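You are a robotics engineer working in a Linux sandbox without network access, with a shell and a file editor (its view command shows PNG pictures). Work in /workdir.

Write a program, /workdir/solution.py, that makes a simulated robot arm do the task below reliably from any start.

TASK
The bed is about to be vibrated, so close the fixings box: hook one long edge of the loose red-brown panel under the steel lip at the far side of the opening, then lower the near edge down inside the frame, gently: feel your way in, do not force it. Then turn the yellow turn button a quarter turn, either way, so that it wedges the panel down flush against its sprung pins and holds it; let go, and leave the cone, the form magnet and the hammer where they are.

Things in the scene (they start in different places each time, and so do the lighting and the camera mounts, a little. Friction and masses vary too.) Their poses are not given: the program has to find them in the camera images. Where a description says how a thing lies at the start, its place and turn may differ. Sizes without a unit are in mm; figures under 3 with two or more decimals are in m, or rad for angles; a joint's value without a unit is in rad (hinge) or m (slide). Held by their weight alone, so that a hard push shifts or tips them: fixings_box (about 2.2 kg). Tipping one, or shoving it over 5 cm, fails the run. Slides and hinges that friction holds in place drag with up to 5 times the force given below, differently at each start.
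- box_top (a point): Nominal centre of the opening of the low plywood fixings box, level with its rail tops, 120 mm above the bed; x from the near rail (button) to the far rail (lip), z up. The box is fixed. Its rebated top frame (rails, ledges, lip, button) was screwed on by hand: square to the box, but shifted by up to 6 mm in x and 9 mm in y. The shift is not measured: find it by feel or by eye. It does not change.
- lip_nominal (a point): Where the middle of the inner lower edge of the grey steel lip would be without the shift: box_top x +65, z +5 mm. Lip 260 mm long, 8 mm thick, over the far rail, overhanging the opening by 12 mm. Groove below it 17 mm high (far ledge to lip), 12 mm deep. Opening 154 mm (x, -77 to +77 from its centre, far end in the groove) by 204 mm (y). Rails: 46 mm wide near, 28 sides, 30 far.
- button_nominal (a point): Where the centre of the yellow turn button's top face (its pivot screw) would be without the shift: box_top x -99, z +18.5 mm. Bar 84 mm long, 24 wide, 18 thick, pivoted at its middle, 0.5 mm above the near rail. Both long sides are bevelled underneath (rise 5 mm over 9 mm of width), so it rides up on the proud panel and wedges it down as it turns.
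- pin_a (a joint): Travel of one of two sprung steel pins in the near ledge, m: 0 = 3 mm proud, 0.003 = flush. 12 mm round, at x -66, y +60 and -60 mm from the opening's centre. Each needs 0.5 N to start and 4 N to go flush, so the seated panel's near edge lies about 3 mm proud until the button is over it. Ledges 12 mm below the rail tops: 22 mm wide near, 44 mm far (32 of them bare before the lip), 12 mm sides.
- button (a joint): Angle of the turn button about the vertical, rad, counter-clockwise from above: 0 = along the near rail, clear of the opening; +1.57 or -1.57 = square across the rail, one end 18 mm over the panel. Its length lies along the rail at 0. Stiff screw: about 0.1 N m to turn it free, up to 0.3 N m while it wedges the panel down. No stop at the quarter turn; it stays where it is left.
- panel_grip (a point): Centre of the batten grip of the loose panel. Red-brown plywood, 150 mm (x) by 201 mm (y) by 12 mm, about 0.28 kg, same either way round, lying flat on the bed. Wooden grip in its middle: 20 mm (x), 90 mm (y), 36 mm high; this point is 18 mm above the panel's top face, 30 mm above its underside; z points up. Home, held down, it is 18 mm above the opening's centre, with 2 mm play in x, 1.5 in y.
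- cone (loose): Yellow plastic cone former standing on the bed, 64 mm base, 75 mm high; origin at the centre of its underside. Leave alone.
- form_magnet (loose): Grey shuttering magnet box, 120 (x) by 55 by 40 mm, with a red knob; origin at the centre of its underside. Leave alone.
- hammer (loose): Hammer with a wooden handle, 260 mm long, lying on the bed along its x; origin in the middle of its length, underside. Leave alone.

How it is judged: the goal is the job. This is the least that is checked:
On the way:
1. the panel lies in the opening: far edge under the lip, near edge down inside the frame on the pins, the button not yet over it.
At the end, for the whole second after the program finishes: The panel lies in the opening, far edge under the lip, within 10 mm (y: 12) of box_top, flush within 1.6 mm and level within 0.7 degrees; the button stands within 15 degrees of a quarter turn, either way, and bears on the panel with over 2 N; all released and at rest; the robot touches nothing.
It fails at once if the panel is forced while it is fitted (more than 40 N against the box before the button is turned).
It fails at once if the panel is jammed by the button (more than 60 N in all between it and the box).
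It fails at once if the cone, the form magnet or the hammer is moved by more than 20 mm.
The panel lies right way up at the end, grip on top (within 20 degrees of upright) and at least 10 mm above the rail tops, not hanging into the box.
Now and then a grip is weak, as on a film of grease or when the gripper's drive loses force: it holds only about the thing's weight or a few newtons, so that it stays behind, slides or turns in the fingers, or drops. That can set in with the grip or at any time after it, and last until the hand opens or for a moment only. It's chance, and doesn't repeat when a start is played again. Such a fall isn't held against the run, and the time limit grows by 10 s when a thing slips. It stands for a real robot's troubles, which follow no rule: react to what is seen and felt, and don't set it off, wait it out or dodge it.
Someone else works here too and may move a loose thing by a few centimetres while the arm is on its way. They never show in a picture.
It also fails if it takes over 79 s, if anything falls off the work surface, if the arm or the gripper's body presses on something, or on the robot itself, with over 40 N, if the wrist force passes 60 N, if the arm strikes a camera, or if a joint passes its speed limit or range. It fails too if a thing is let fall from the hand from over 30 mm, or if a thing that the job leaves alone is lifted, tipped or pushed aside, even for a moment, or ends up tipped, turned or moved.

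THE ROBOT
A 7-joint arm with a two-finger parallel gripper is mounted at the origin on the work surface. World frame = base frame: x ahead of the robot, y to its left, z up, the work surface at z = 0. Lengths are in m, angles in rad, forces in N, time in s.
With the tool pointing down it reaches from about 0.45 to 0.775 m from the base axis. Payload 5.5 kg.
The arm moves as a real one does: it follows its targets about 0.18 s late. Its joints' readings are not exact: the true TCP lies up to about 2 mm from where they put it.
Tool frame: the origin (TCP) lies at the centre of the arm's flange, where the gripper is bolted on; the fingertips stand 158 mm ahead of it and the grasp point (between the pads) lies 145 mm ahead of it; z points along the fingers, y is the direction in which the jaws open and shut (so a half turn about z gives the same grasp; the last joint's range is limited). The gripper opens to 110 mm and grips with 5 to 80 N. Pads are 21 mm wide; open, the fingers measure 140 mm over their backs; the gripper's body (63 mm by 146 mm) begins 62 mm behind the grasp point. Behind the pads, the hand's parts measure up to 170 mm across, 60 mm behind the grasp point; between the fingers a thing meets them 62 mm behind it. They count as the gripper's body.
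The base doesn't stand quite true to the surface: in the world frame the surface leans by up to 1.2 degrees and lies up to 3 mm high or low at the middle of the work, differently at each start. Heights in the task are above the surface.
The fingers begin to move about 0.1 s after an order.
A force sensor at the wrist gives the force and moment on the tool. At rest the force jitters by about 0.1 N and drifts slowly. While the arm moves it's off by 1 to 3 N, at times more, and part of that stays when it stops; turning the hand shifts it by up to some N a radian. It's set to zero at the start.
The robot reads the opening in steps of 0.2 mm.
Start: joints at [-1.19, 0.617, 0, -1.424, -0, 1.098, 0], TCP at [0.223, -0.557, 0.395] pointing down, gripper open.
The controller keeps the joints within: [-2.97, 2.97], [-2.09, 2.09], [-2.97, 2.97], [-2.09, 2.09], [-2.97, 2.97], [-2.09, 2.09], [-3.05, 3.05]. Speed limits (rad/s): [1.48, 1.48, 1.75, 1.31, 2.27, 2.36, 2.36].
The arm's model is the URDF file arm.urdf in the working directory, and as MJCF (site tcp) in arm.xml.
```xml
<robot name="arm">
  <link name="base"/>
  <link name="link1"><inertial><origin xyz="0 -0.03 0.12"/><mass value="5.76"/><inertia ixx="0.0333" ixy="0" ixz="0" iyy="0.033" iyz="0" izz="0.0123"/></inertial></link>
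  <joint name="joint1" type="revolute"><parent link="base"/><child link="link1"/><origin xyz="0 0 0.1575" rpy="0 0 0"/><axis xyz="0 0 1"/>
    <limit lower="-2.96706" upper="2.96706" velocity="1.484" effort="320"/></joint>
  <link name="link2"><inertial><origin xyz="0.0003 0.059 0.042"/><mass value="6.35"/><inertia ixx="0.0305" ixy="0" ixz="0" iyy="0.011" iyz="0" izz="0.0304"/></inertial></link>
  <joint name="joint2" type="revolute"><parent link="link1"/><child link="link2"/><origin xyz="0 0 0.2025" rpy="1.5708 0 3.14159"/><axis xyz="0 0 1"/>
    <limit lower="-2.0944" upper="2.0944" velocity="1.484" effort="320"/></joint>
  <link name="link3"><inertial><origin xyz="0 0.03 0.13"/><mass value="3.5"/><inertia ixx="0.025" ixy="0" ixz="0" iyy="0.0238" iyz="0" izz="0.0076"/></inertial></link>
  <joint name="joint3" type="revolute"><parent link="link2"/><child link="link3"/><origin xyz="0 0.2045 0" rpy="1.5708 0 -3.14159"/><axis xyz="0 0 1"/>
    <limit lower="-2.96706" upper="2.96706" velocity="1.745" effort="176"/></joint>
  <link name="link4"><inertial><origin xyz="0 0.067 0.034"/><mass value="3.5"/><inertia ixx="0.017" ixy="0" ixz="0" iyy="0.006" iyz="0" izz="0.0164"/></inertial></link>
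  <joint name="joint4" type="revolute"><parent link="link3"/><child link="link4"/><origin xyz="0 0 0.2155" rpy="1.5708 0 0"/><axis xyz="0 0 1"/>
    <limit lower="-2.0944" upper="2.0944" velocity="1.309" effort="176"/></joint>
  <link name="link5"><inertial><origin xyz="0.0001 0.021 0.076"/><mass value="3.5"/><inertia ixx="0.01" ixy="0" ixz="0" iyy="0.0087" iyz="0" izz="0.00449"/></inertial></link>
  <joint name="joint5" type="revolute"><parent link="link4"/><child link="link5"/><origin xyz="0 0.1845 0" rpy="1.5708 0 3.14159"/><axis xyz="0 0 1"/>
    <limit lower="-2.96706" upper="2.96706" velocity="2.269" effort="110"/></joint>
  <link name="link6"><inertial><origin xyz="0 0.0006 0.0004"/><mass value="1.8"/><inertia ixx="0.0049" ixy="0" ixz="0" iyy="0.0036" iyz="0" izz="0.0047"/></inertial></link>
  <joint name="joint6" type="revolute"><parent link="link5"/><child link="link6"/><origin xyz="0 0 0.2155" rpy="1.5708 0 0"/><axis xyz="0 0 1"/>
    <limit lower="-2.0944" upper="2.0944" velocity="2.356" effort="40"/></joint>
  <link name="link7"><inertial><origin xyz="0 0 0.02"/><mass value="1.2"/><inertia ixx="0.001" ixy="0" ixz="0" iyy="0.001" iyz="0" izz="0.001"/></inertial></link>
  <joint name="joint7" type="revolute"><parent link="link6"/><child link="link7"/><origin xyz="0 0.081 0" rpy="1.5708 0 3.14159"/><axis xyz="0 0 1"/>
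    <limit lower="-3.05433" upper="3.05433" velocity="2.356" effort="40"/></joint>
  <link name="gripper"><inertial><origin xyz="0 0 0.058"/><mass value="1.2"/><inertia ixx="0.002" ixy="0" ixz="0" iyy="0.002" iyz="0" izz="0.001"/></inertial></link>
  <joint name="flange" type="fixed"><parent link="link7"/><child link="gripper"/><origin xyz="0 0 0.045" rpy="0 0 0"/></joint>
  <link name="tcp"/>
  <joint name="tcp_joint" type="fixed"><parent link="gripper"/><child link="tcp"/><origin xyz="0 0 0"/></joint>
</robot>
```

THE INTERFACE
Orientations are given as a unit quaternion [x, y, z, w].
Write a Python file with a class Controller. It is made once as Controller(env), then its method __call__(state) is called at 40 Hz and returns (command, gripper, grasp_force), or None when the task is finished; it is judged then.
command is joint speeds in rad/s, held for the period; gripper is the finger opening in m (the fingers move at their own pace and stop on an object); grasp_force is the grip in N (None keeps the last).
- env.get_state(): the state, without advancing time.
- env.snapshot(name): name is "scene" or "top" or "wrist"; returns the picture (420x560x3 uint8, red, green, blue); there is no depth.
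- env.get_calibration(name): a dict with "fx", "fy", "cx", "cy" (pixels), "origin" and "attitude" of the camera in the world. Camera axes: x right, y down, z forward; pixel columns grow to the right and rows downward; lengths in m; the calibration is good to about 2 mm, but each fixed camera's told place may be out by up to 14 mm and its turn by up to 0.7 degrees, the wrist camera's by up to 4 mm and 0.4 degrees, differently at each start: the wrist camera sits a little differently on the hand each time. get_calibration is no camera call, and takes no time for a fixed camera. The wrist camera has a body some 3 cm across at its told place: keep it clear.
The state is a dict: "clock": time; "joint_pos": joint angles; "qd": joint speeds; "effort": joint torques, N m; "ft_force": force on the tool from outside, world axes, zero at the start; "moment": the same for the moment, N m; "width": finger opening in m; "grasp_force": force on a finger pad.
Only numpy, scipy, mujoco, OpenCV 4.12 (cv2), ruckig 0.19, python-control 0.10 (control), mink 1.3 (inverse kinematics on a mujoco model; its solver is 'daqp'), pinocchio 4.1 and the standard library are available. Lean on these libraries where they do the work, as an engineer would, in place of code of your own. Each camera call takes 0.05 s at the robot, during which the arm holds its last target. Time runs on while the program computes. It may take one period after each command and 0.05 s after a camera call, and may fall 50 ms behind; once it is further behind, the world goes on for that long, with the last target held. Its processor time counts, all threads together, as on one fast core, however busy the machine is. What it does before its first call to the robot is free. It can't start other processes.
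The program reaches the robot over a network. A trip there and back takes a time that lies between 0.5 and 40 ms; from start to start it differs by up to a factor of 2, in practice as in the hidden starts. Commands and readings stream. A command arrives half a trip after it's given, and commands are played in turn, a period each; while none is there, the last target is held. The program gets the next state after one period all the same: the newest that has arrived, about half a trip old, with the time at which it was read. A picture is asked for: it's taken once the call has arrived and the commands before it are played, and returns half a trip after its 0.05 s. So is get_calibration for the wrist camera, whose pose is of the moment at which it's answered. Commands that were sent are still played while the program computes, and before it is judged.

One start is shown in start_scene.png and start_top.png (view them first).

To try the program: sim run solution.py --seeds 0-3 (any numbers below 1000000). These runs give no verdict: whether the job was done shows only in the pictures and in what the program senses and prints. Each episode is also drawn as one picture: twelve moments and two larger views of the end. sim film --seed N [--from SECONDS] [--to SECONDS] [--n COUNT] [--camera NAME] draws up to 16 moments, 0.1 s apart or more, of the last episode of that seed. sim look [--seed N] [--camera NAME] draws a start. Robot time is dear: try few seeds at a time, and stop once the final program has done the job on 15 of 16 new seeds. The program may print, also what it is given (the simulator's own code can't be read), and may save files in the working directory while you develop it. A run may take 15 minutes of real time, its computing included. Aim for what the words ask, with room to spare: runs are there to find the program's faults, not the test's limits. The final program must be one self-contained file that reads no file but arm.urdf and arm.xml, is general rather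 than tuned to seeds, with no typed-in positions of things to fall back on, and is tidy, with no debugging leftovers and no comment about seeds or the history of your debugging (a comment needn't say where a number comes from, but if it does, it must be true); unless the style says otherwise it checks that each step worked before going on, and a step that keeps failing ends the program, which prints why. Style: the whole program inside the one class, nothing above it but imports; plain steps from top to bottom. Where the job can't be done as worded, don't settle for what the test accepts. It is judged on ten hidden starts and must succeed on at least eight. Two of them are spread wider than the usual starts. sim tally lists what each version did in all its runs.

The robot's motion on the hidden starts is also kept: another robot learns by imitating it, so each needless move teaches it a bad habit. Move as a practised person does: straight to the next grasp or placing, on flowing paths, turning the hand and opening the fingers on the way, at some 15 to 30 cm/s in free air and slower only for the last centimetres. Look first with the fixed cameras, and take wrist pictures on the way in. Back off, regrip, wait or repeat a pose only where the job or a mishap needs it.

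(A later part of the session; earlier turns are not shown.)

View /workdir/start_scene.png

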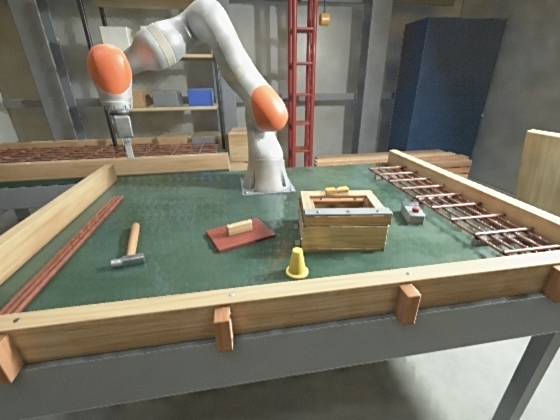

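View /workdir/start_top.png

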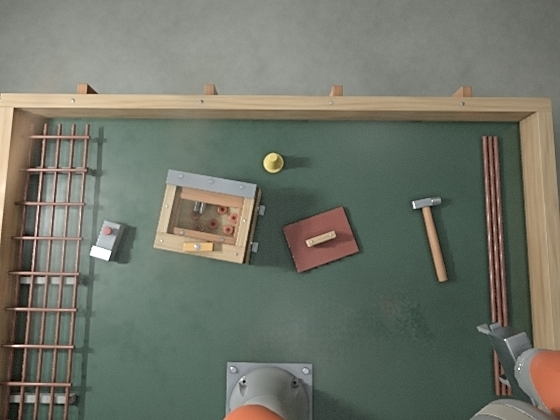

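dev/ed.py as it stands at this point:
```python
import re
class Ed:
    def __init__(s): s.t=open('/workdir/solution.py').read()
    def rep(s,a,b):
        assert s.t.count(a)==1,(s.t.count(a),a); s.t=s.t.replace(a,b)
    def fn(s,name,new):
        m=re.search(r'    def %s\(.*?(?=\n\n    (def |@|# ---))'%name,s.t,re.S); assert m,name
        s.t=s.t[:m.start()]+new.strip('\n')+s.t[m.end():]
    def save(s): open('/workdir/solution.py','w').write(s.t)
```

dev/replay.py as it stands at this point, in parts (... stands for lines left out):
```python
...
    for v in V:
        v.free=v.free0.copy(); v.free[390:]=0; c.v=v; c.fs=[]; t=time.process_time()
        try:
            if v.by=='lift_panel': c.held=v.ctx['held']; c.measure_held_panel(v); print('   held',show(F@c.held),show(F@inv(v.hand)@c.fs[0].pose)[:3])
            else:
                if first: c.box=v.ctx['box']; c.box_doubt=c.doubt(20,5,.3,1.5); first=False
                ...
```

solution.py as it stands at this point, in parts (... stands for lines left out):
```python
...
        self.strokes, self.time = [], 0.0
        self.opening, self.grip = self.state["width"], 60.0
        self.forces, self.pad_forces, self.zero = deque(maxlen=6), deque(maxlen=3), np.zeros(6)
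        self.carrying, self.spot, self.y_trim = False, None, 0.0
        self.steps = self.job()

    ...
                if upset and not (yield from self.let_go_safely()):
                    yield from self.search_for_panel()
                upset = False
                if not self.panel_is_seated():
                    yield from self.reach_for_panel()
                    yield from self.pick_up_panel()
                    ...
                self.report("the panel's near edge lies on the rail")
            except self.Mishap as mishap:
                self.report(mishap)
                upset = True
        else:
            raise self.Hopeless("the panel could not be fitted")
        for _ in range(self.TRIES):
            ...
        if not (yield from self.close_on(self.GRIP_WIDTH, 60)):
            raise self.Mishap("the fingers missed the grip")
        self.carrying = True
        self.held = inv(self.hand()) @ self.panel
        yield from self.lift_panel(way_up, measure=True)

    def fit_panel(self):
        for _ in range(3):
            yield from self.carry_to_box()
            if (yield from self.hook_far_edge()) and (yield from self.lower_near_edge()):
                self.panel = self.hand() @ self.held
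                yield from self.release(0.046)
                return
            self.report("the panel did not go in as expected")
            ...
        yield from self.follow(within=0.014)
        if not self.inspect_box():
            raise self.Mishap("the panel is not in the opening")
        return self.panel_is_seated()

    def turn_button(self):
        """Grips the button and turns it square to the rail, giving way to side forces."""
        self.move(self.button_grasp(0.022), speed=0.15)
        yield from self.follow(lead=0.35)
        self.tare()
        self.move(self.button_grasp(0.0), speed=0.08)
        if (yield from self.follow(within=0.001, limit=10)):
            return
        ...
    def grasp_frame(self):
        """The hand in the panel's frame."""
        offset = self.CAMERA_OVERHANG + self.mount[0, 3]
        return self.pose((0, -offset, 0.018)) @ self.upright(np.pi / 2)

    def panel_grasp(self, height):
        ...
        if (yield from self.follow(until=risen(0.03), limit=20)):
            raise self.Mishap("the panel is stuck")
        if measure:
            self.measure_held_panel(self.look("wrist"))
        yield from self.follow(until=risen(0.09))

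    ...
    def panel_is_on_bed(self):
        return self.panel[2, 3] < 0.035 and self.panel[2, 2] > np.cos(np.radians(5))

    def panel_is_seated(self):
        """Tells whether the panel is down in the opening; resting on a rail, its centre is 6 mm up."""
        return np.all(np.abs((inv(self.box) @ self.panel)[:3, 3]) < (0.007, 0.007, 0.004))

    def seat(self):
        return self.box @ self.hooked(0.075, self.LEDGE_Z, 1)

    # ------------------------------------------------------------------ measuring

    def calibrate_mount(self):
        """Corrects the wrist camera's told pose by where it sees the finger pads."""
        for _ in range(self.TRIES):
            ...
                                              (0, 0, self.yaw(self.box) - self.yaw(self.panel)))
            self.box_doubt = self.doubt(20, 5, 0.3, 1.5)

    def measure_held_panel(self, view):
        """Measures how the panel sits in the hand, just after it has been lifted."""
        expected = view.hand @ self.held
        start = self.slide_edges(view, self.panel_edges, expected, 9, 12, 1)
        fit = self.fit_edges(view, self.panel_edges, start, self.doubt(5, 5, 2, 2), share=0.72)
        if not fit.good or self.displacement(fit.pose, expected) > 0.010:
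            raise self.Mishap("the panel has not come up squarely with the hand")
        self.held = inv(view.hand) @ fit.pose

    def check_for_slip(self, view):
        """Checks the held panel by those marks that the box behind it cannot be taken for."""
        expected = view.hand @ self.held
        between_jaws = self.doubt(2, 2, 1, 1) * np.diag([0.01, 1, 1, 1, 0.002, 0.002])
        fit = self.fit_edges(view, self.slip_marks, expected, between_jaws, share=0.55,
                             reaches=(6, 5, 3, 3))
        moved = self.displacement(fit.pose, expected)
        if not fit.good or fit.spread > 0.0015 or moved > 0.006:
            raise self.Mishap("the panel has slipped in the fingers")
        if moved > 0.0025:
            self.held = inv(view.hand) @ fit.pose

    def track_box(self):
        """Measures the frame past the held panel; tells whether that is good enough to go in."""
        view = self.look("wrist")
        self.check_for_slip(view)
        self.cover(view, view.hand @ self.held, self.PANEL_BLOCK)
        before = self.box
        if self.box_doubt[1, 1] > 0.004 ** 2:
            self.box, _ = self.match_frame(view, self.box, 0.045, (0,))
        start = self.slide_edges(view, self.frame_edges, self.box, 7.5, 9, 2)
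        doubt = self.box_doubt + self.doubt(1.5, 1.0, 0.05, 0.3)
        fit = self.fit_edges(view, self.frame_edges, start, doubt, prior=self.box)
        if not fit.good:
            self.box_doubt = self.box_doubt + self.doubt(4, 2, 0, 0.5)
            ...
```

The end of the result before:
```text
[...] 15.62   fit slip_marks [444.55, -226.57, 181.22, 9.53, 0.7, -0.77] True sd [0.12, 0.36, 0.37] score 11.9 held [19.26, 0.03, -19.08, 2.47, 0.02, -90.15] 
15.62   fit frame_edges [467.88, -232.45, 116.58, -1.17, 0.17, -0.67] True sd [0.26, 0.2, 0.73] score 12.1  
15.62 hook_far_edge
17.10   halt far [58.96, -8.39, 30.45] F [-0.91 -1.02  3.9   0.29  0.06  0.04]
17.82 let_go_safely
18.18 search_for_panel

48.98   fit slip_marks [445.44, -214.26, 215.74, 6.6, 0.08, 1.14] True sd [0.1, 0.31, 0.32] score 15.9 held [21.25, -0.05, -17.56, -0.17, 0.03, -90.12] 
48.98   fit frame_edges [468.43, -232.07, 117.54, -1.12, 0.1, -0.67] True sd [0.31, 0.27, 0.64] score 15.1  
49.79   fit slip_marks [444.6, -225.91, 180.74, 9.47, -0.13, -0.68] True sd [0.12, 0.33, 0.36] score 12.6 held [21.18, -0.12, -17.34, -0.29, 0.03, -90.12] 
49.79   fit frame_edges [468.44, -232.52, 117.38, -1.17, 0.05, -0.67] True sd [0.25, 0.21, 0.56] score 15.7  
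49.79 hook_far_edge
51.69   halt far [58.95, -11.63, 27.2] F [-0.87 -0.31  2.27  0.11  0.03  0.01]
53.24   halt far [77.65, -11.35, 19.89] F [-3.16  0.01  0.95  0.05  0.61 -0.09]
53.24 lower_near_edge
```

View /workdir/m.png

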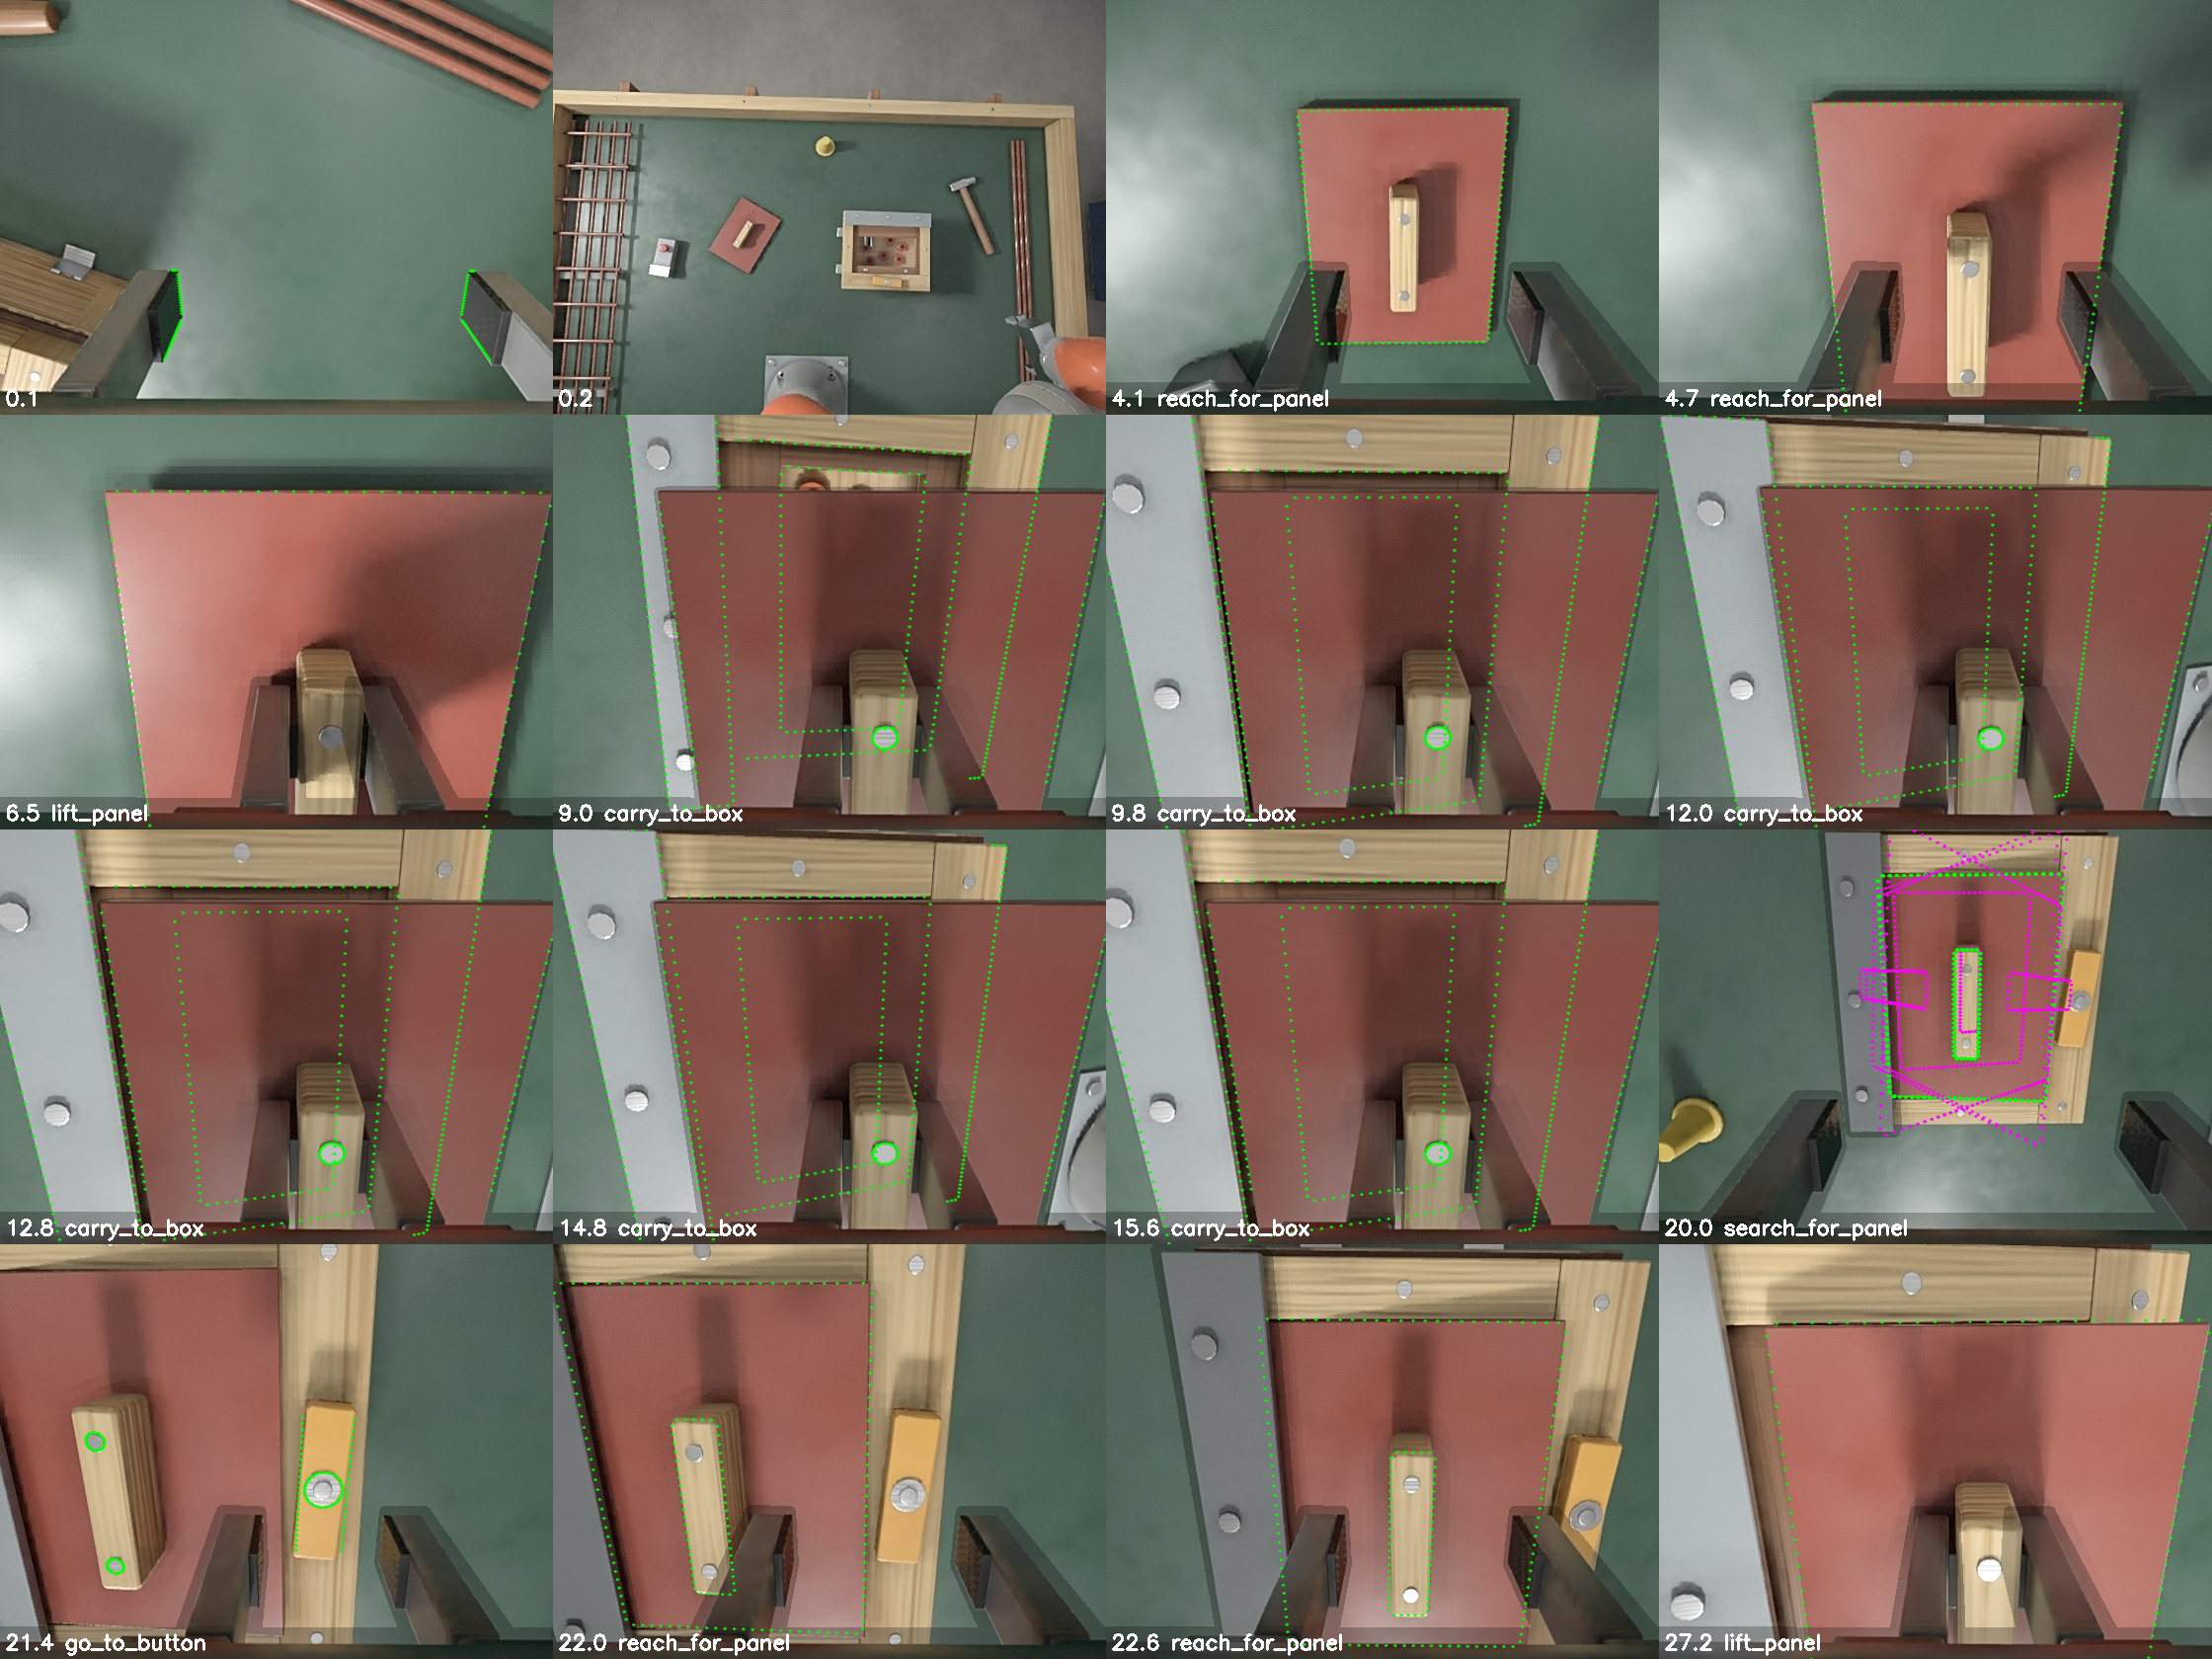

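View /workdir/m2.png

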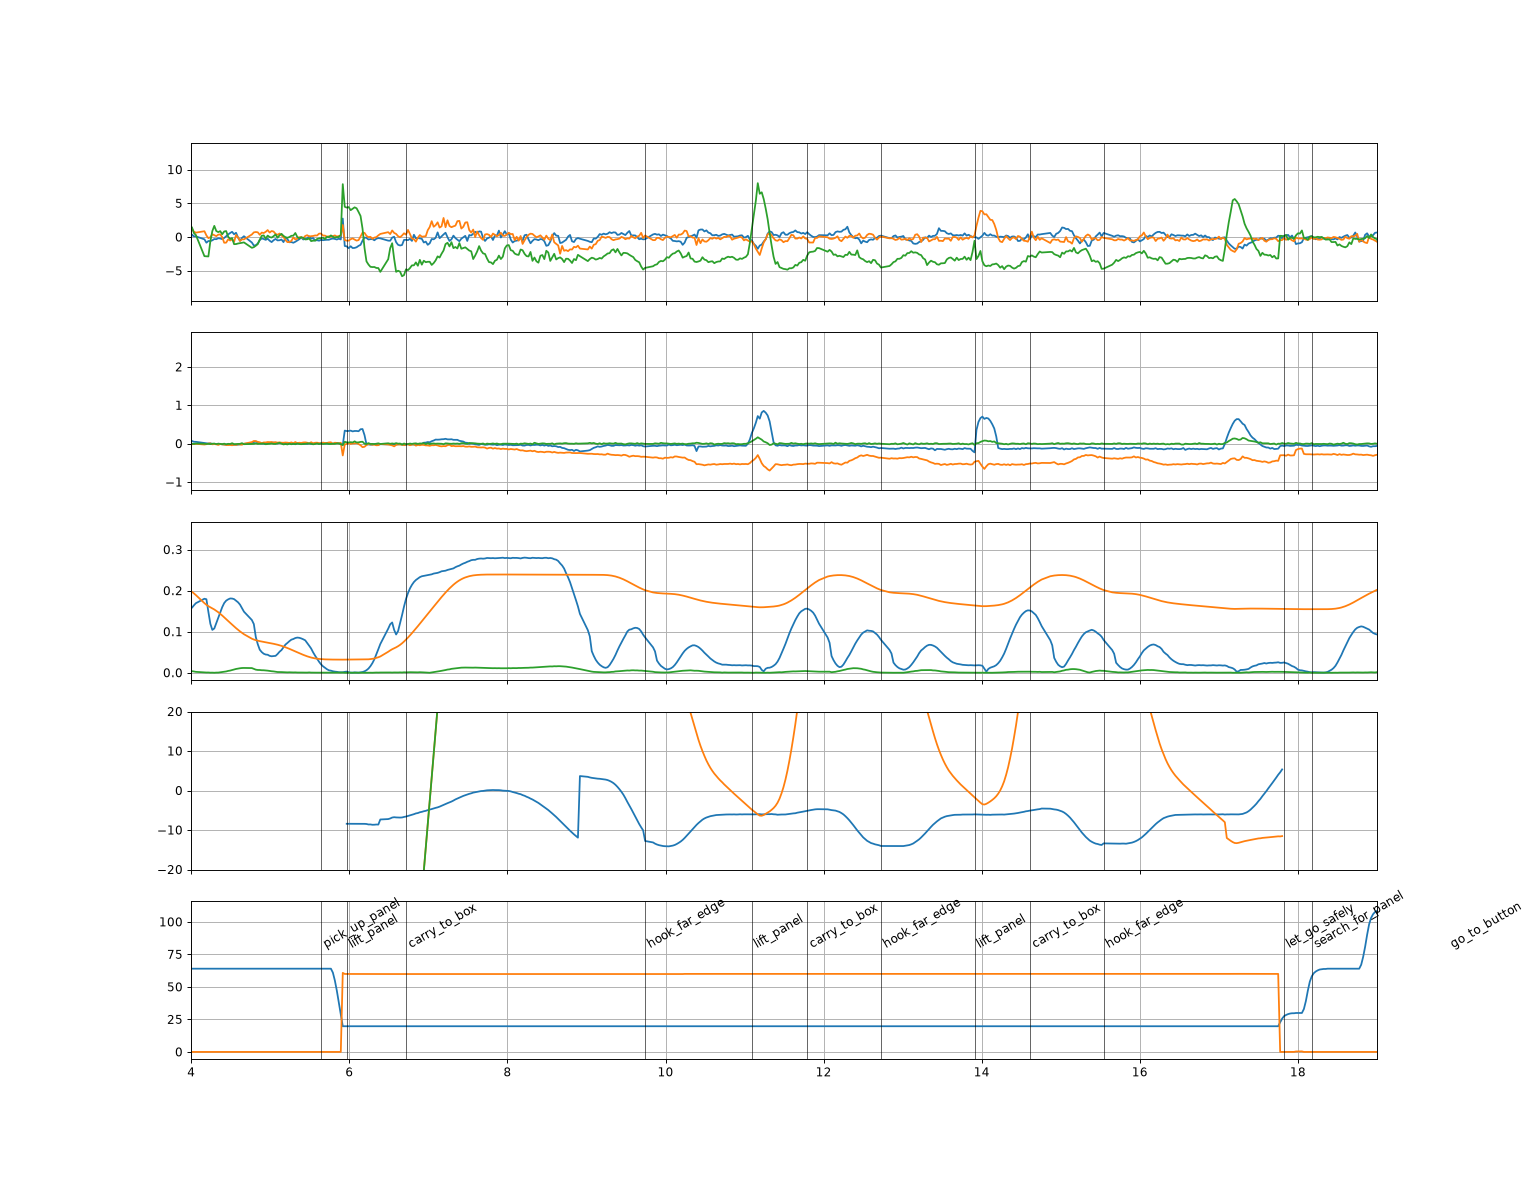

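```bash
cd /workdir; cat > dev/e14.py <<'E'
from ed import Ed
e=Ed()
e.fn('measure_held_panel','''
    def measure_held_panel(self, view):
        """Measures how the panel sits in the hand, just after it has been lifted."""
        expected = view.hand @ self.held
        start = self.slide_edges(view, self.panel_edges, expected, 9, 12, 1)
        fit = self.fit_edges(view, self.panel_edges, start, self.jaw_doubt(0.3), prior=expected,
                             share=0.72)
        if not fit.good or self.displacement(fit.pose, expected) > 0.010:
            raise self.Mishap("the panel has not come up squarely with the hand")
        self.held = inv(view.hand) @ fit.pose
''')
e.fn('check_for_slip','''
    def check_for_slip(self, view):
        """Checks the held panel by marks that the box behind it cannot be taken for.

        A small slip is allowed for from then on; a large one calls for a new grip.
        """
        expected = pose = view.hand @ self.held
        for _ in range(3):
            fit = self.fit_edges(view, self.slip_marks, pose, self.jaw_doubt(0.1), prior=expected,
                                 share=0.55, reaches=(6, 5, 3, 3))
            pose, moved = fit.pose, self.displacement(fit.pose, expected)
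            if moved < 0.002:
                break
        if not fit.good or fit.spread > 0.0015 or moved > 0.007:
            raise self.Mishap("the panel has slipped in the fingers")
        if moved >= 0.002:
            self.held, self.y_trim = inv(view.hand) @ pose, 0.0

    @staticmethod
    def jaw_doubt(play):
        """Covariance of the held panel, which is free only in the plane of the pads."""
        return np.diag(np.r_[np.array([2 * play, 3, 3]) / 1000, np.radians([2, play, play])] ** 2)
''')
e.rep("self.held = inv(self.hand()) @ self.panel\n","self.held = inv(self.grasp_frame())\n")
e.rep('''        return self.pose((0, -offset, 0.018)) @''','''        height = 0.018 if self.panel_is_on_bed() else 0.022
        return self.pose((0, -offset, height)) @''')
e.rep('''                self.panel = self.hand() @ self.held
                yield from self.release(0.046)''','''                self.felt_seat = True
                yield from self.release(0.046)''')
e.rep('''                upset = True
''','''                upset, self.felt_seat = True, False
''')
e.rep("self.carrying, self.spot, self.y_trim = False, None, 0.0","self.carrying, self.felt_seat, self.spot, self.y_trim = False, False, None, 0.0")
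e.fn('panel_is_seated','''
    def panel_is_seated(self):
        """Tells whether the panel is down in the opening.

        Its centre is 1.5 mm up when on the pins and 6 mm when on the near rail. A reading in
        between counts as seated only if the panel was felt onto the pins.
        """
        x, y, z = (inv(self.box) @ self.panel)[:3, 3]
        return max(abs(x), abs(y)) < 0.007 and -0.004 < z < (0.005 if self.felt_seat else 0.003)
''')
e.rep("self.button_grasp(0.0), speed=0.08)","self.button_grasp(0.0), speed=0.08 if self.felt_seat else 0.02)")
e.rep('''        self.move(self.button_grasp(0.022), speed=0.15)
        yield from self.follow(lead=0.35)''','''        self.move(self.button_grasp(0.022), speed=0.15)
        yield from self.follow(lead=0.35)''')
e.save()
E
(cd dev; python e14.py); sed -i "s/c.held=v.ctx\['held'\];/c.held=inv(c.pose((0,-.104-v.ctx['mount'][0,3],.018))@c.upright(np.pi\/2));/" dev/replay.py; OMP_NUM_THREADS=1 python dev/replay.py | awk '/^data/{printf "\n%s ",$1} /held/{printf "H%s%s%s%s%s%s ",$2,$3,$4,$5,$6,$7} /slip [0-9]/{printf "s%s/%s ",$2,$7} /MISHAP/{printf "MISHAP "}'; echo; cat solution.py | awk 'length>100{print FILENAME": "FNR": "length}'; python -m pyflakes solution.py 2>&1 | head
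```

```bash
cd /workdir; sed -n 1,480p solution.py
```

```text

data/r_1385.pkl H[16.72,0.09,-17.84,0.02,-0.02,-90.03] s0.2/False s0.2/True 
data/r_15392.pkl H[18.42,-0.27,-17.29,0.17,0.05,-89.9] s0.5/False s0.6/False 
data/r_18160.pkl H[18.83,-0.06,-18.14,-0.18,0.01,-90.01] s0.8/False s0.9/False 
data/r_22896.pkl H[16.72,-0.01,-17.51,0.05,0.0,-89.99] H[17.01,0.06,-17.59,0.12,-0.01,-89.9] s0.8/False s0.9/True 
data/r_27704.pkl H[19.54,0.22,-17.59,-0.39,-0.04,-89.95] s0.2/False s0.6/True 
data/r_29451.pkl H[19.77,-0.21,-20.41,3.72,0.06,-89.89] H[22.1,-0.17,-17.53,-0.24,0.03,-89.94] s0.8/False s1.5/False s2.0/True s1.3/True s1.7/True 
data/r_29736.pkl H[18.23,0.21,-17.97,0.33,-0.04,-90.1] s0.6/False s0.7/True s0.8/True s0.7/True 
data/r_30593.pkl H[16.58,0.17,-15.53,-0.22,-0.03,-89.89] s0.5/False s0.6/True 
data/r_36275.pkl H[18.58,0.2,-16.79,0.3,-0.03,-89.96] s1.3/False s0.8/True H[18.65,0.21,-16.39,0.24,-0.04,-89.99] s0.2/True s0.2/True 
data/r_36583.pkl H[18.73,-0.14,-18.11,1.23,0.03,-89.92] s0.7/False s0.8/True 
data/r_36660.pkl H[16.32,0.08,-17.02,-0.68,-0.01,-90.1] H[15.91,0.14,-18.6,-0.67,-0.02,-90.07] s0.7/False s0.5/True 
data/r_39323.pkl H[21.94,0.02,-23.51,1.94,0.01,-89.93] H[21.97,0.04,-17.21,0.3,-0.01,-90.02] s0.4/False s0.5/True 
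data/r_4072.pkl H[20.35,-0.02,-17.72,-0.21,0.0,-90.1] s0.4/False s0.4/True s6.8/True s0.3/True s0.5/True s0.3/True H[20.71,0.4,-15.91,-1.68,-0.07,-89.93] s1.3/True H[21.07,-0.05,-18.2,-0.21,0.01,-90.06] MISHAP H[21.12,-0.05,-17.58,-0.16,0.01,-90.09] s0.2/True s0.4/True 
data/r_43191.pkl H[19.64,0.16,-20.48,2.94,-0.02,-89.98] s0.5/False s0.4/True s0.4/True s0.4/True s0.4/True s0.4/True 
data/r_47999.pkl H[17.98,0.13,-18.05,0.0,-0.03,-90.03] H[17.93,0.15,-18.21,0.07,-0.03,-89.96] s0.3/False s0.2/True s0.2/True 
data/r_50027.pkl H[16.69,-0.08,-17.01,0.02,0.01,-89.93] s0.6/True s0.5/True 
data/r_70015.pkl H[16.82,-0.08,-16.17,0.12,0.01,-90.09] s1.1/False s1.2/True s1.2/False 
data/r_7304.pkl H[21.38,0.09,-17.72,-0.42,-0.02,-90.01] s1.1/False s1.1/False s1.1/False 
data/r_75964.pkl H[19.18,-0.29,-16.58,0.08,0.05,-89.97] s0.9/False s1.1/True 
data/r_77931.pkl H[18.81,0.26,-17.7,-0.43,-0.04,-90.09] s0.3/False s0.4/True H[19.15,0.54,-16.96,-0.63,-0.09,-90.09] s1.2/True s1.0/True 
data/r_81970.pkl H[21.76,-0.09,-17.08,0.05,0.02,-89.95] s0.8/False s0.5/True 
data/r_82918.pkl H[18.89,0.16,-17.72,0.08,-0.02,-89.99] s0.9/False s0.9/True 
data/r_8631.pkl H[18.35,-0.14,-17.8,-0.16,0.02,-90.02] s0.8/False s0.8/True 
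data/r_86895.pkl H[17.85,0.03,-18.45,0.26,0.0,-90.0] s0.8/False s0.6/True s0.6/True 
data/r_89128.pkl H[17.05,0.09,-16.93,-0.1,-0.02,-89.94] s0.1/False s0.4/True 
data/r_92331.pkl H[17.74,0.28,-18.01,0.15,-0.04,-89.99] s0.7/False s0.7/True 
data/r_92567.pkl H[20.89,-0.08,-18.15,-0.06,0.01,-89.94] s0.6/True s0.4/True s0.4/True 
data/r_92625.pkl H[18.98,0.19,-20.95,3.56,-0.01,-89.96] H[19.34,0.13,-17.59,-0.16,-0.02,-90.03] s0.1/False s0.2/True 
data/r_93043.pkl H[19.1,0.06,-18.35,0.51,-0.01,-89.93] s1.0/False s1.4/True s0.9/True s1.0/True 
data/r_9471.pkl H[17.28,0.09,-17.11,0.46,-0.02,-90.04] s0.7/False s0.6/True 
data/r_95124.pkl H[17.2,0.45,-18.02,0.02,-0.08,-89.99] s1.1/True s1.4/True 
-: 340: 102
-: 341: 107
-: 577: 101
-: 779: 102
-: 814: 105
-: 828: 102
-: 829: 105
-: 833: 101
```

```text
import itertools
from collections import deque
from types import SimpleNamespace

import cv2
import mink
import mujoco
import numpy as np
import ruckig
from numpy.linalg import inv, norm
from scipy.interpolate import CubicHermiteSpline
from scipy.spatial.transform import Rotation


class Controller:
    """Closes the fixings box: picks up the panel, hooks it in, lowers it and turns the button.

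    The steps are generators that yield once per control period. Poses are 4x4 matrices:
    the box at the centre of its opening, the panel and the button at the centres of their top
    faces, the hand at the grasp point. A hand goal is (x, y, z, yaw, lean about x, lean about y).
    """

    PERIOD = 0.025
    PICTURE_AGE = 0.053         # when the camera call returns
    TRIES = 6
    JOINT_SPEEDS = 0.85 * np.array([1.48, 1.48, 1.75, 1.31, 2.27, 2.36, 2.36])
    GRASP_POINT = 0.145         # ahead of the flange
    TRAVEL_HEIGHT = 0.24        # of the grasp point: a carried panel clears the box
    CAMERA_OVERHANG = 0.104     # from the held panel's centre: the camera sees past its end
    BOX_HEIGHT = 0.120
    PANEL_LENGTH, PANEL_THICKNESS, GRIP_WIDTH = 0.150, 0.012, 0.020
    LEDGE_Z, LIP_X, GROOVE_END_X = -0.012, 0.065, 0.077
    BUTTON_TOP, BUTTON_WIDTH = (-0.099, 0.0, 0.0185), 0.024
    PANEL_BLOCK = (-75, -100.5, -12), (75, 100.5, 0)    # mm
    LIP_BLOCK = (63, -130, 0), (107, 130, 13)           # mm
    FRAME_BLOCK = (-123, -130, -12), (107, 130, 0)      # mm
    UP = np.array([0, 0, 1.0, 0, 0, 0])

    class Mishap(Exception):
        """A step went wrong in a way that another try may mend."""

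    class Hopeless(Exception):
        """The job cannot be finished."""

    def __init__(self, env):
        cv2.setNumThreads(1)
        model = mujoco.MjModel.from_xml_path("arm.xml")
        model.jnt_range[3, 1] = -0.2    # the elbow never straightens
        self.arm, self.twin = mink.Configuration(model), mink.Configuration(model)
        self.hand_task = mink.FrameTask("tcp", "site", position_cost=1.0, orientation_cost=0.3)
        self.elbow_task = mink.PostureTask(model, cost=[0, 0, 0.02, 0, 0, 0, 0])
        self.elbow_task.set_target(np.zeros(7))
        self.limits = [mink.ConfigurationLimit(model, gain=0.5, min_distance_from_limits=0.015)]
        self.build_models()

        self.env = env
        self.state = env.get_state()
        self.arm.update(self.state["joint_pos"])
        self.goal = self.as_goal(self.hand(), np.pi)
        self.strokes, self.time = [], 0.0
        self.opening, self.grip = self.state["width"], 60.0
        self.forces, self.pad_forces, self.zero = deque(maxlen=6), deque(maxlen=3), np.zeros(6)
        self.carrying, self.felt_seat, self.spot, self.y_trim = False, False, None, 0.0
        self.steps = self.job()

    def __call__(self, state):
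        self.state = state
        self.forces.append(np.r_[state["ft_force"], state["moment"]])
        self.pad_forces.append(state["grasp_force"])
        try:
            next(self.steps)
        except StopIteration:
            return None
        except (self.Hopeless, self.Mishap) as reason:
            self.report(f"stopped, because {reason}")
            return None
        return self.joint_speeds(), self.opening, self.grip

    # ------------------------------------------------------------------ the job

    def job(self):
        self.survey()
        upset = False
        for _ in range(self.TRIES):
            try:
                if upset and not (yield from self.let_go_safely()):
                    yield from self.search_for_panel()
                upset = False
                if not self.panel_is_seated():
                    yield from self.reach_for_panel()
                    yield from self.pick_up_panel()
                    yield from self.fit_panel()
                if (yield from self.go_to_button()):
                    break
                self.report("the panel's near edge lies on the rail")
            except self.Mishap as mishap:
                self.report(mishap)
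                upset, self.felt_seat = True, False
        else:
            raise self.Hopeless("the panel could not be fitted")
        for _ in range(self.TRIES):
            yield from self.turn_button()
            if (yield from self.leave_button()):
                self.report("the box is closed")
                return
        raise self.Hopeless("the button could not be turned")

    def report(self, news):
        print(f"{self.state['clock']:.1f} s: {news}")

    def survey(self):
        """Finds the panel and the box with the top camera and calibrates the wrist camera."""
        self.lenses = {name: self.env.get_calibration(name) for name in ("top", "wrist")}
        self.mount = inv(self.hand()) @ self.told_pose("wrist")
        self.calibrate_mount()
        for _ in range(self.TRIES):
            view = self.look("top")
            outline = self.panel_outline(view)
            middle = self.on_plane(view, np.array([[280.0, 210.0]]), self.BOX_HEIGHT)[0]
            box, _ = self.match_frame(view, self.pose(middle), 0.55, (-20, 0, 20))
            self.box, match = self.match_frame(view, box, 0.04, np.arange(-30, 31, 2))
            if outline is not None and match > 0.45:
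                self.panel = self.flat_panel(view, outline, self.PANEL_THICKNESS)
                self.box_doubt = self.doubt(20, 8, 0.8, 1.5)
                return
        raise self.Hopeless("the top camera does not show both the panel and the box")

    def reach_for_panel(self):
        """Brings the open fingers round the panel's grip, looking twice more on the way."""
        self.choose_hand_turn()
        self.opening = 0.064
        above = self.panel_grasp(0.07)
        if self.distance(above - self.goal) > 0.08:
            self.move(np.r_[above[:2], max(self.TRAVEL_HEIGHT - 0.02, above[2] + 0.03), above[3:]])
            yield from self.follow(lead=0.55)
            self.move(above, speed=0.2)
            yield from self.follow(within=0.09)
            self.track_panel(self.doubt(20, 8, 1.5, 5))
        self.move(self.panel_grasp(0.04), speed=0.15)
        yield from self.follow(within=0.03)
        for _ in range(self.TRIES):
            if self.track_panel(self.doubt(20, 2, 0.25, 5)) < 0.008:
                break
            self.move(self.panel_grasp(0.04))
            yield from self.follow(within=0.01)
        else:
            raise self.Mishap("the panel does not lie still")
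        self.tare()
        self.move(self.panel_grasp(0.0), speed=0.09 if self.panel_is_on_bed() else 0.02)
        if (yield from self.follow(within=0.0015, limit=10)):
            raise self.Mishap("the fingers met something on the way to the grip")

    def pick_up_panel(self):
        """Grips the panel, measures how it sits in the hand and lifts it clear."""
        way_up = self.way_up()
        if self.panel_is_on_bed():
            self.spot = SimpleNamespace(goal=self.goal.copy(), panel=self.panel, way_up=way_up)
            self.take_bed_plane()
        if not (yield from self.close_on(self.GRIP_WIDTH, 60)):
            raise self.Mishap("the fingers missed the grip")
        self.carrying = True
        self.held = inv(self.grasp_frame())
        yield from self.lift_panel(way_up, measure=True)

    def fit_panel(self):
        for _ in range(3):
            yield from self.carry_to_box()
            if (yield from self.hook_far_edge()) and (yield from self.lower_near_edge()):
                self.felt_seat = True
                yield from self.release(0.046)
                return
            self.report("the panel did not go in as expected")
            self.box_doubt = self.box_doubt + self.doubt(2, 3, 0.1, 0.3)
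            yield from self.lift_panel(self.UP)
        raise self.Mishap("the panel does not go in with this grip")

    def carry_to_box(self):
        """Brings the tilted panel over the opening, measuring the frame on the way in.

        It comes in a little short of its place, so that it hides neither lip nor side rail.
        """
        self.move(self.panel_goal(0.051, 0.075, 8, y=0.004 * self.side))
        yield from self.follow(within=0.02)
        self.track_box()
        for height, aside in ((0.032, 0.006), (0.030, 0.006), (0.065, 0.020), (0.032, 0.006),
                              (0.030, 0.006)):
            self.move(self.panel_goal(0.051, height, 11, y=aside * self.side), speed=0.15)
            yield from self.follow(within=0.009)
            if self.track_box() and height < 0.04:
                return
        raise self.Mishap("the frame cannot be made out")

    def hook_far_edge(self):
        """Feels the far edge down onto the far ledge, then forward to the end of the groove."""
        forward, down = self.box[:3, 0], -self.box[:3, 2]
        self.move(self.panel_goal(0.059, 0.006, 15), speed=0.08)
        yield from self.follow(lead=0.25, limit=8)
        self.move(self.panel_goal(0.059, self.LEDGE_Z + 0.002, 15), speed=0.018)
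        yield from self.follow(until=lambda: self.held_edge(1)[1] < 0.006, limit=8)
        self.tare()
        touched = yield from self.follow(lead=0.1, limit=3, along=down, give=True)
        if not touched:
            self.move(self.panel_goal(0.059, self.LEDGE_Z - 0.009, 15), speed=0.005)
            touched = yield from self.follow(limit=2, along=down, give=True)
        early = self.held_edge(1)[1] - self.LEDGE_Z
        if early > 0.006:
            self.shift_from_rail()
            return False
        if not touched:
            return False
        self.box = self.box @ self.pose((0, 0, early))

        self.move(self.panel_goal(0.0745, self.LEDGE_Z + 0.0008, 12), speed=0.025)
        touched = yield from self.follow(lead=0.1, limit=4, along=forward, give=True)
        if not touched:
            self.move(self.panel_goal(0.082, self.LEDGE_Z + 0.0008, 12), speed=0.005)
            touched = yield from self.follow(limit=2.2, along=forward, give=True)
        beyond = self.held_edge(1)[0] - self.GROOVE_END_X
        if not touched or beyond < -0.005:
            return False
        self.box = self.box @ self.pose((beyond, 0, 0))
        return True

    def lower_near_edge(self):
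        """Swings the panel down about its far edge until the pins take its weight."""
        down = -self.box[:3, 2]
        self.move(self.panel_goal(0.0752, self.LEDGE_Z + 0.0008, 11), speed=0.02)
        yield from self.follow(lead=0.2, give=True)
        self.move(self.panel_goal(0.0752, self.LEDGE_Z + 0.0005, 2), speed=0.015)
        touched = yield from self.follow(lead=0.1, limit=5, along=down, give=True)
        if not touched:
            self.move(self.panel_goal(0.0752, self.LEDGE_Z, -1), speed=0.005)
            yield from self.follow(limit=2, along=down, give=True)
        return self.held_edge(-1)[1] < -0.005

    def go_to_button(self):
        """Moves on to the button and tells, from a look on the way, if the panel is seated."""
        self.button_angle = 0.0
        clear = self.box[2, 3] + 0.07
        if self.goal[2] < clear:
            self.move(np.r_[self.goal[:2], clear, self.goal[3:]], speed=0.2)
            yield from self.follow(until=lambda: self.commanded()[2] > clear - 0.025)
        self.opening = 0.046
        self.move(self.button_grasp(0.05))
        yield from self.follow(within=0.014)
        if not self.inspect_box():
            raise self.Mishap("the panel is not in the opening")
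        return self.panel_is_seated()

    def turn_button(self):
        """Grips the button and turns it square to the rail, giving way to side forces."""
        self.move(self.button_grasp(0.022), speed=0.15)
        yield from self.follow(lead=0.35)
        self.tare()
        self.move(self.button_grasp(0.0), speed=0.08 if self.felt_seat else 0.02)
        if (yield from self.follow(within=0.001, limit=10)):
            return
        if not (yield from self.close_on(self.BUTTON_WIDTH, 70)):
            return
        self.button_angle = self.side * np.pi / 2
        self.move(self.button_grasp(0.0), turn_speed=1.0)
        slipping = lambda: self.grip_is_weak() or self.state["width"] > self.BUTTON_WIDTH + 0.005
        yield from self.follow(until=slipping, within=0.001, limit=25, give=True)
        self.halt()

    def leave_button(self):
        """Lets go, draws back and tells whether the button stands square."""
        yield from self.release(max(0.046, self.state["width"] + 0.015))
        self.move(np.r_[self.goal[:2], self.button_grasp(0.055)[2], self.goal[3:]], speed=0.15)
        yield from self.follow(within=0.002)
        seated = self.inspect_box() and self.panel_is_seated()
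        miss = np.degrees(abs(self.button_angle - self.side * np.pi / 2))
        if miss > 7:
            self.report(f"the button is {miss:.0f} degrees from square")
            return False
        if not seated:
            raise self.Hopeless("the panel does not look flush under the button")
        return True

    # ------------------------------------------------------------------ handling the panel

    def choose_hand_turn(self):
        """Chooses which way round to grip and to fit the panel, for the least wrist turning."""
        bearing = lambda pose: np.arctan2(pose[1, 3], pose[0, 3]) + np.pi
        options = []
        for half_turn, side in itertools.product((0, np.pi), (1, -1)):
            panel = self.panel @ self.pose(turn=(0, 0, half_turn))
            grip_yaw = self.as_goal(panel @ self.grasp_frame(), bearing(panel))[3]
            fit_yaw = self.yaw(self.box) + np.pi - side * np.pi / 2
            wrist = np.array([self.state["joint_pos"][6], bearing(panel) - grip_yaw,
                              bearing(self.box) - fit_yaw])
            camera = (inv(self.box) @ panel @ self.grasp_frame() @ self.mount)[:3, 3]
            cramped = np.all(np.abs(camera) < (0.16, 0.17, 0.06))
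            cost = np.abs(np.diff(wrist)).sum() + 5 * cramped + 20 * (np.abs(wrist).max() > 2.8)
            options.append((cost, panel, grip_yaw, side, fit_yaw))
        _, self.panel, self.grip_yaw, self.side, self.fit_yaw = min(options, key=lambda o: o[0])

    def grasp_frame(self):
        """The hand in the panel's frame."""
        offset = self.CAMERA_OVERHANG + self.mount[0, 3]
        height = 0.018 if self.panel_is_on_bed() else 0.022
        return self.pose((0, -offset, height)) @ self.upright(np.pi / 2)

    def panel_grasp(self, height):
        hand = self.panel @ self.pose((0, 0, height)) @ self.grasp_frame()
        return self.as_goal(hand, self.grip_yaw)

    def hooked(self, x, z, tilt, y=0.0):
        """The panel in the box's frame: its far edge has its top at x and its bottom at z, and its
        near edge is raised by tilt degrees."""
        tilt = np.radians(tilt)
        edge = self.pose((x - self.PANEL_THICKNESS * np.sin(tilt), y, z), (0, tilt, 0))
        return edge @ self.pose((-self.PANEL_LENGTH / 2, 0, self.PANEL_THICKNESS))

    def panel_goal(self, x, z, tilt, y=0.0):
        """The hand goal that puts the held panel in a hooked() pose."""
        way_round = self.pose(turn=(0, 0, 0 if self.side > 0 else np.pi))
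        panel = self.box @ self.hooked(x, z, tilt, y + self.y_trim) @ way_round
        return self.as_goal(panel @ inv(self.held), self.fit_yaw)

    def held_edge(self, end):
        """The x of the top and the z of the bottom of the far (1) or near (-1) edge, in the box."""
        panel = inv(self.box) @ self.hand() @ self.held
        x, _, z, _ = panel @ [end * self.side * self.PANEL_LENGTH / 2, 0, 0, 1]
        return x, z - self.PANEL_THICKNESS * panel[2, 2]

    def button_grasp(self, height):
        button = self.box @ self.pose(self.BUTTON_TOP) @ self.pose((0, 0, 0.001 + height))
        turn = self.side * np.pi / 2 + self.button_angle
        return self.as_goal(button @ self.upright(turn), self.fit_yaw + self.button_angle)

    def shift_from_rail(self):
        """After landing on a side rail: aims the next try away from the side that hit."""
        load = self.forces[-1] - self.zero
        flange = self.hand() @ [0, 0, -self.GRASP_POINT, 1]
        moment = load[3:] + np.cross(flange[:3] - self.box[:3, 3], load[:3])
        self.y_trim -= 0.0015 * np.sign(moment @ self.box[:3, 0])

    def way_up(self):
        """The direction of the lift: it slants away from a box whose frame may overhang the panel."""
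        panel, frame = self.corners(self.panel, self.PANEL_BLOCK), self.corners(self.box, self.FRAME_BLOCK)
        axes = [sign * np.array([*pose[:2, k], 0]) / norm(pose[:2, k])
                for pose in (self.panel, self.box) for k in (0, 1) for sign in (1, -1)]
        gaps = [np.min(panel @ axis) - np.max(frame @ axis) for axis in axes]
        if max(gaps) > 0.045 or self.panel[2, 3] > 0.09:
            return self.UP
        return self.UP + np.r_[0.22 * axes[np.argmax(gaps)], 0, 0, 0]

    def lift_panel(self, way_up, measure=False):
        """Starts the panel up to travel height, first drawing it out if it is under the lip."""
        self.tare()
        panel = inv(self.box) @ self.hand() @ self.held
        corners = self.corners(panel, self.PANEL_BLOCK)
        if np.any(np.all((corners > (0.061, -0.12, -0.02)) & (corners < (0.085, 0.12, 0.003)), 1)):
            hinge = self.box @ self.pose((0.072, 0, self.LEDGE_Z))
            swing = max(0.0, np.radians(14) - np.arcsin(panel[0, 2]))
            hand = inv(hinge) @ self.hand()
            for back in (0.001, 0.020):
                hand_out = hinge @ self.pose((-back, 0, 0.0005), (0, swing, 0)) @ hand
                self.move(self.as_goal(hand_out, self.goal[3]), speed=0.03)
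                if (yield from self.follow(lead=0.05, limit=15, give=True)):
                    raise self.Mishap("the panel is stuck under the lip")
        start = self.goal[2]
        lowest = self.corners(self.hand() @ self.held, self.PANEL_BLOCK)[:, 2].min()
        rise = max(self.TRAVEL_HEIGHT - start, self.box[2, 3] + 0.06 - lowest)
        self.move(self.goal + rise * way_up, speed=0.24)
        risen = lambda height: lambda: self.commanded()[2] > start + min(height, 0.9 * rise)
        if (yield from self.follow(until=risen(0.03), limit=20)):
            raise self.Mishap("the panel is stuck")
        if measure:
            self.measure_held_panel(self.look("wrist"))
        yield from self.follow(until=risen(0.09))

    def close_on(self, width, force):
        """Closes the fingers and tells whether they hold something of this width."""
        self.opening, self.grip = 0.0, force
        for _ in range(40):
            yield
            if min(self.pad_forces) > 2:
                break
        return abs(self.state["width"] - width) < 0.003

    def grip_is_weak(self):
        return max(self.pad_forces) < 0.4 * self.grip or self.state["width"] < 0.012

    def release(self, opening):
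        self.carrying, self.opening = False, opening
        for _ in range(30):
            yield
            if self.state["width"] > opening - 0.008:
                break

    def let_go_safely(self):
        """Opens the fingers, first setting a carried panel back where it came from unless it is
        already down in the opening. Tells whether it is known where the panel then lies.
        """
        self.goal, self.strokes = self.commanded(), []
        if not self.carrying:
            yield from self.release(0.064)
            return False
        self.carrying = False
        over_spot = lambda z: self.spot.goal + (z - self.spot.goal[2]) * self.spot.way_up
        off_line = lambda: self.distance(self.goal - over_spot(self.goal[2])) > 0.012
        empty = lambda: self.state["width"] < 0.012
        panel = inv(self.box) @ self.hand() @ self.held
        lowest = self.corners(panel, self.PANEL_BLOCK)[:, 2].min()
        in_opening = norm(panel[:2, 3]) < 0.05 and lowest < 0.004
        if in_opening and self.held_edge(1)[0] > self.GROOVE_END_X - 0.003:
            yield from self.release(0.046)
            self.panel = self.seat()
            return True
        if not in_opening:
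            route, landing = [], self.spot.goal - 0.001 * self.UP
            if off_line():
                height = max(self.goal[2], self.TRAVEL_HEIGHT)
                route = [self.goal + (height - self.goal[2]) * self.UP, over_spot(height)]
            if route or self.goal[2] > landing[2] + 0.08:
                route.append(over_spot(landing[2] + 0.08))
            for goal in route:
                if not empty():
                    self.move(goal)
                    yield from self.follow(until=empty, lead=0.2)
            # With a light grip, a panel that hangs askew swings level as it lands.
            for grip, speed, limit in ((self.grip, 0.04, 4), (6, 0.025, 7)):
                if not empty():
                    self.grip = grip
                    self.tare()
                    self.move(landing, speed=speed)
                    yield from self.follow(until=empty, limit=limit)
            self.goal, self.strokes = self.commanded(), []
        yield from self.release(0.064)
        back = self.goal[2] < 0.13 and not off_line()
        self.panel = self.spot.panel if back else self.hand() @ self.held
        return back

    def search_for_panel(self):
        """Rises and looks for the panel wherever, and at whatever slant, it has come to lie."""
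        self.move(self.goal + np.r_[-0.05 * self.hand()[:3, 2], 0, 0, 0])
        yield from self.follow(lead=0.35)
        self.opening = 0.11
        target = self.panel[:2, 3]
        for height in (0.35, 0.40, 0.40, 0.33):
            place = target * np.clip(norm(target), 0.45, 0.72) / norm(target)
            self.move(np.r_[place, height, self.goal[3], 0, 0])
            yield from self.follow(within=0.004)
            view = self.look("wrist")
            outline = self.panel_outline(view)
            if outline is None:
                continue
            if self.locate_panel(view, outline):
                break
            target = self.flat_panel(view, outline, self.BOX_HEIGHT / 2)[:2, 3]
        else:
            raise self.Hopeless("the panel cannot be found lying grip up")
        if self.panel[2, 2] < np.cos(np.radians(58)):
            raise self.Hopeless("the panel stands too steeply to be gripped")
        # A panel that is about in place is judged by the closer look on the way to the button.
        if np.all(np.abs((inv(self.box) @ self.panel)[:3, 3]) < (0.005, 0.005, 0.012)):
            self.panel = self.seat()

    def panel_is_on_bed(self):
        return self.panel[2, 3] < 0.035 and self.panel[2, 2] > np.cos(np.radians(5))

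    def panel_is_seated(self):
        """Tells whether the panel is down in the opening.

        Its centre is 1.5 mm up when on the pins and 6 mm when on the near rail. A reading in
        between counts as seated only if the panel was felt onto the pins.
        """
        x, y, z = (inv(self.box) @ self.panel)[:3, 3]
        return max(abs(x), abs(y)) < 0.007 and -0.004 < z < (0.005 if self.felt_seat else 0.003)

    def seat(self):
        return self.box @ self.hooked(0.075, self.LEDGE_Z, 1)

    # ------------------------------------------------------------------ measuring

    def calibrate_mount(self):
        """Corrects the wrist camera's told pose by where it sees the finger pads."""
        for _ in range(self.TRIES):
```

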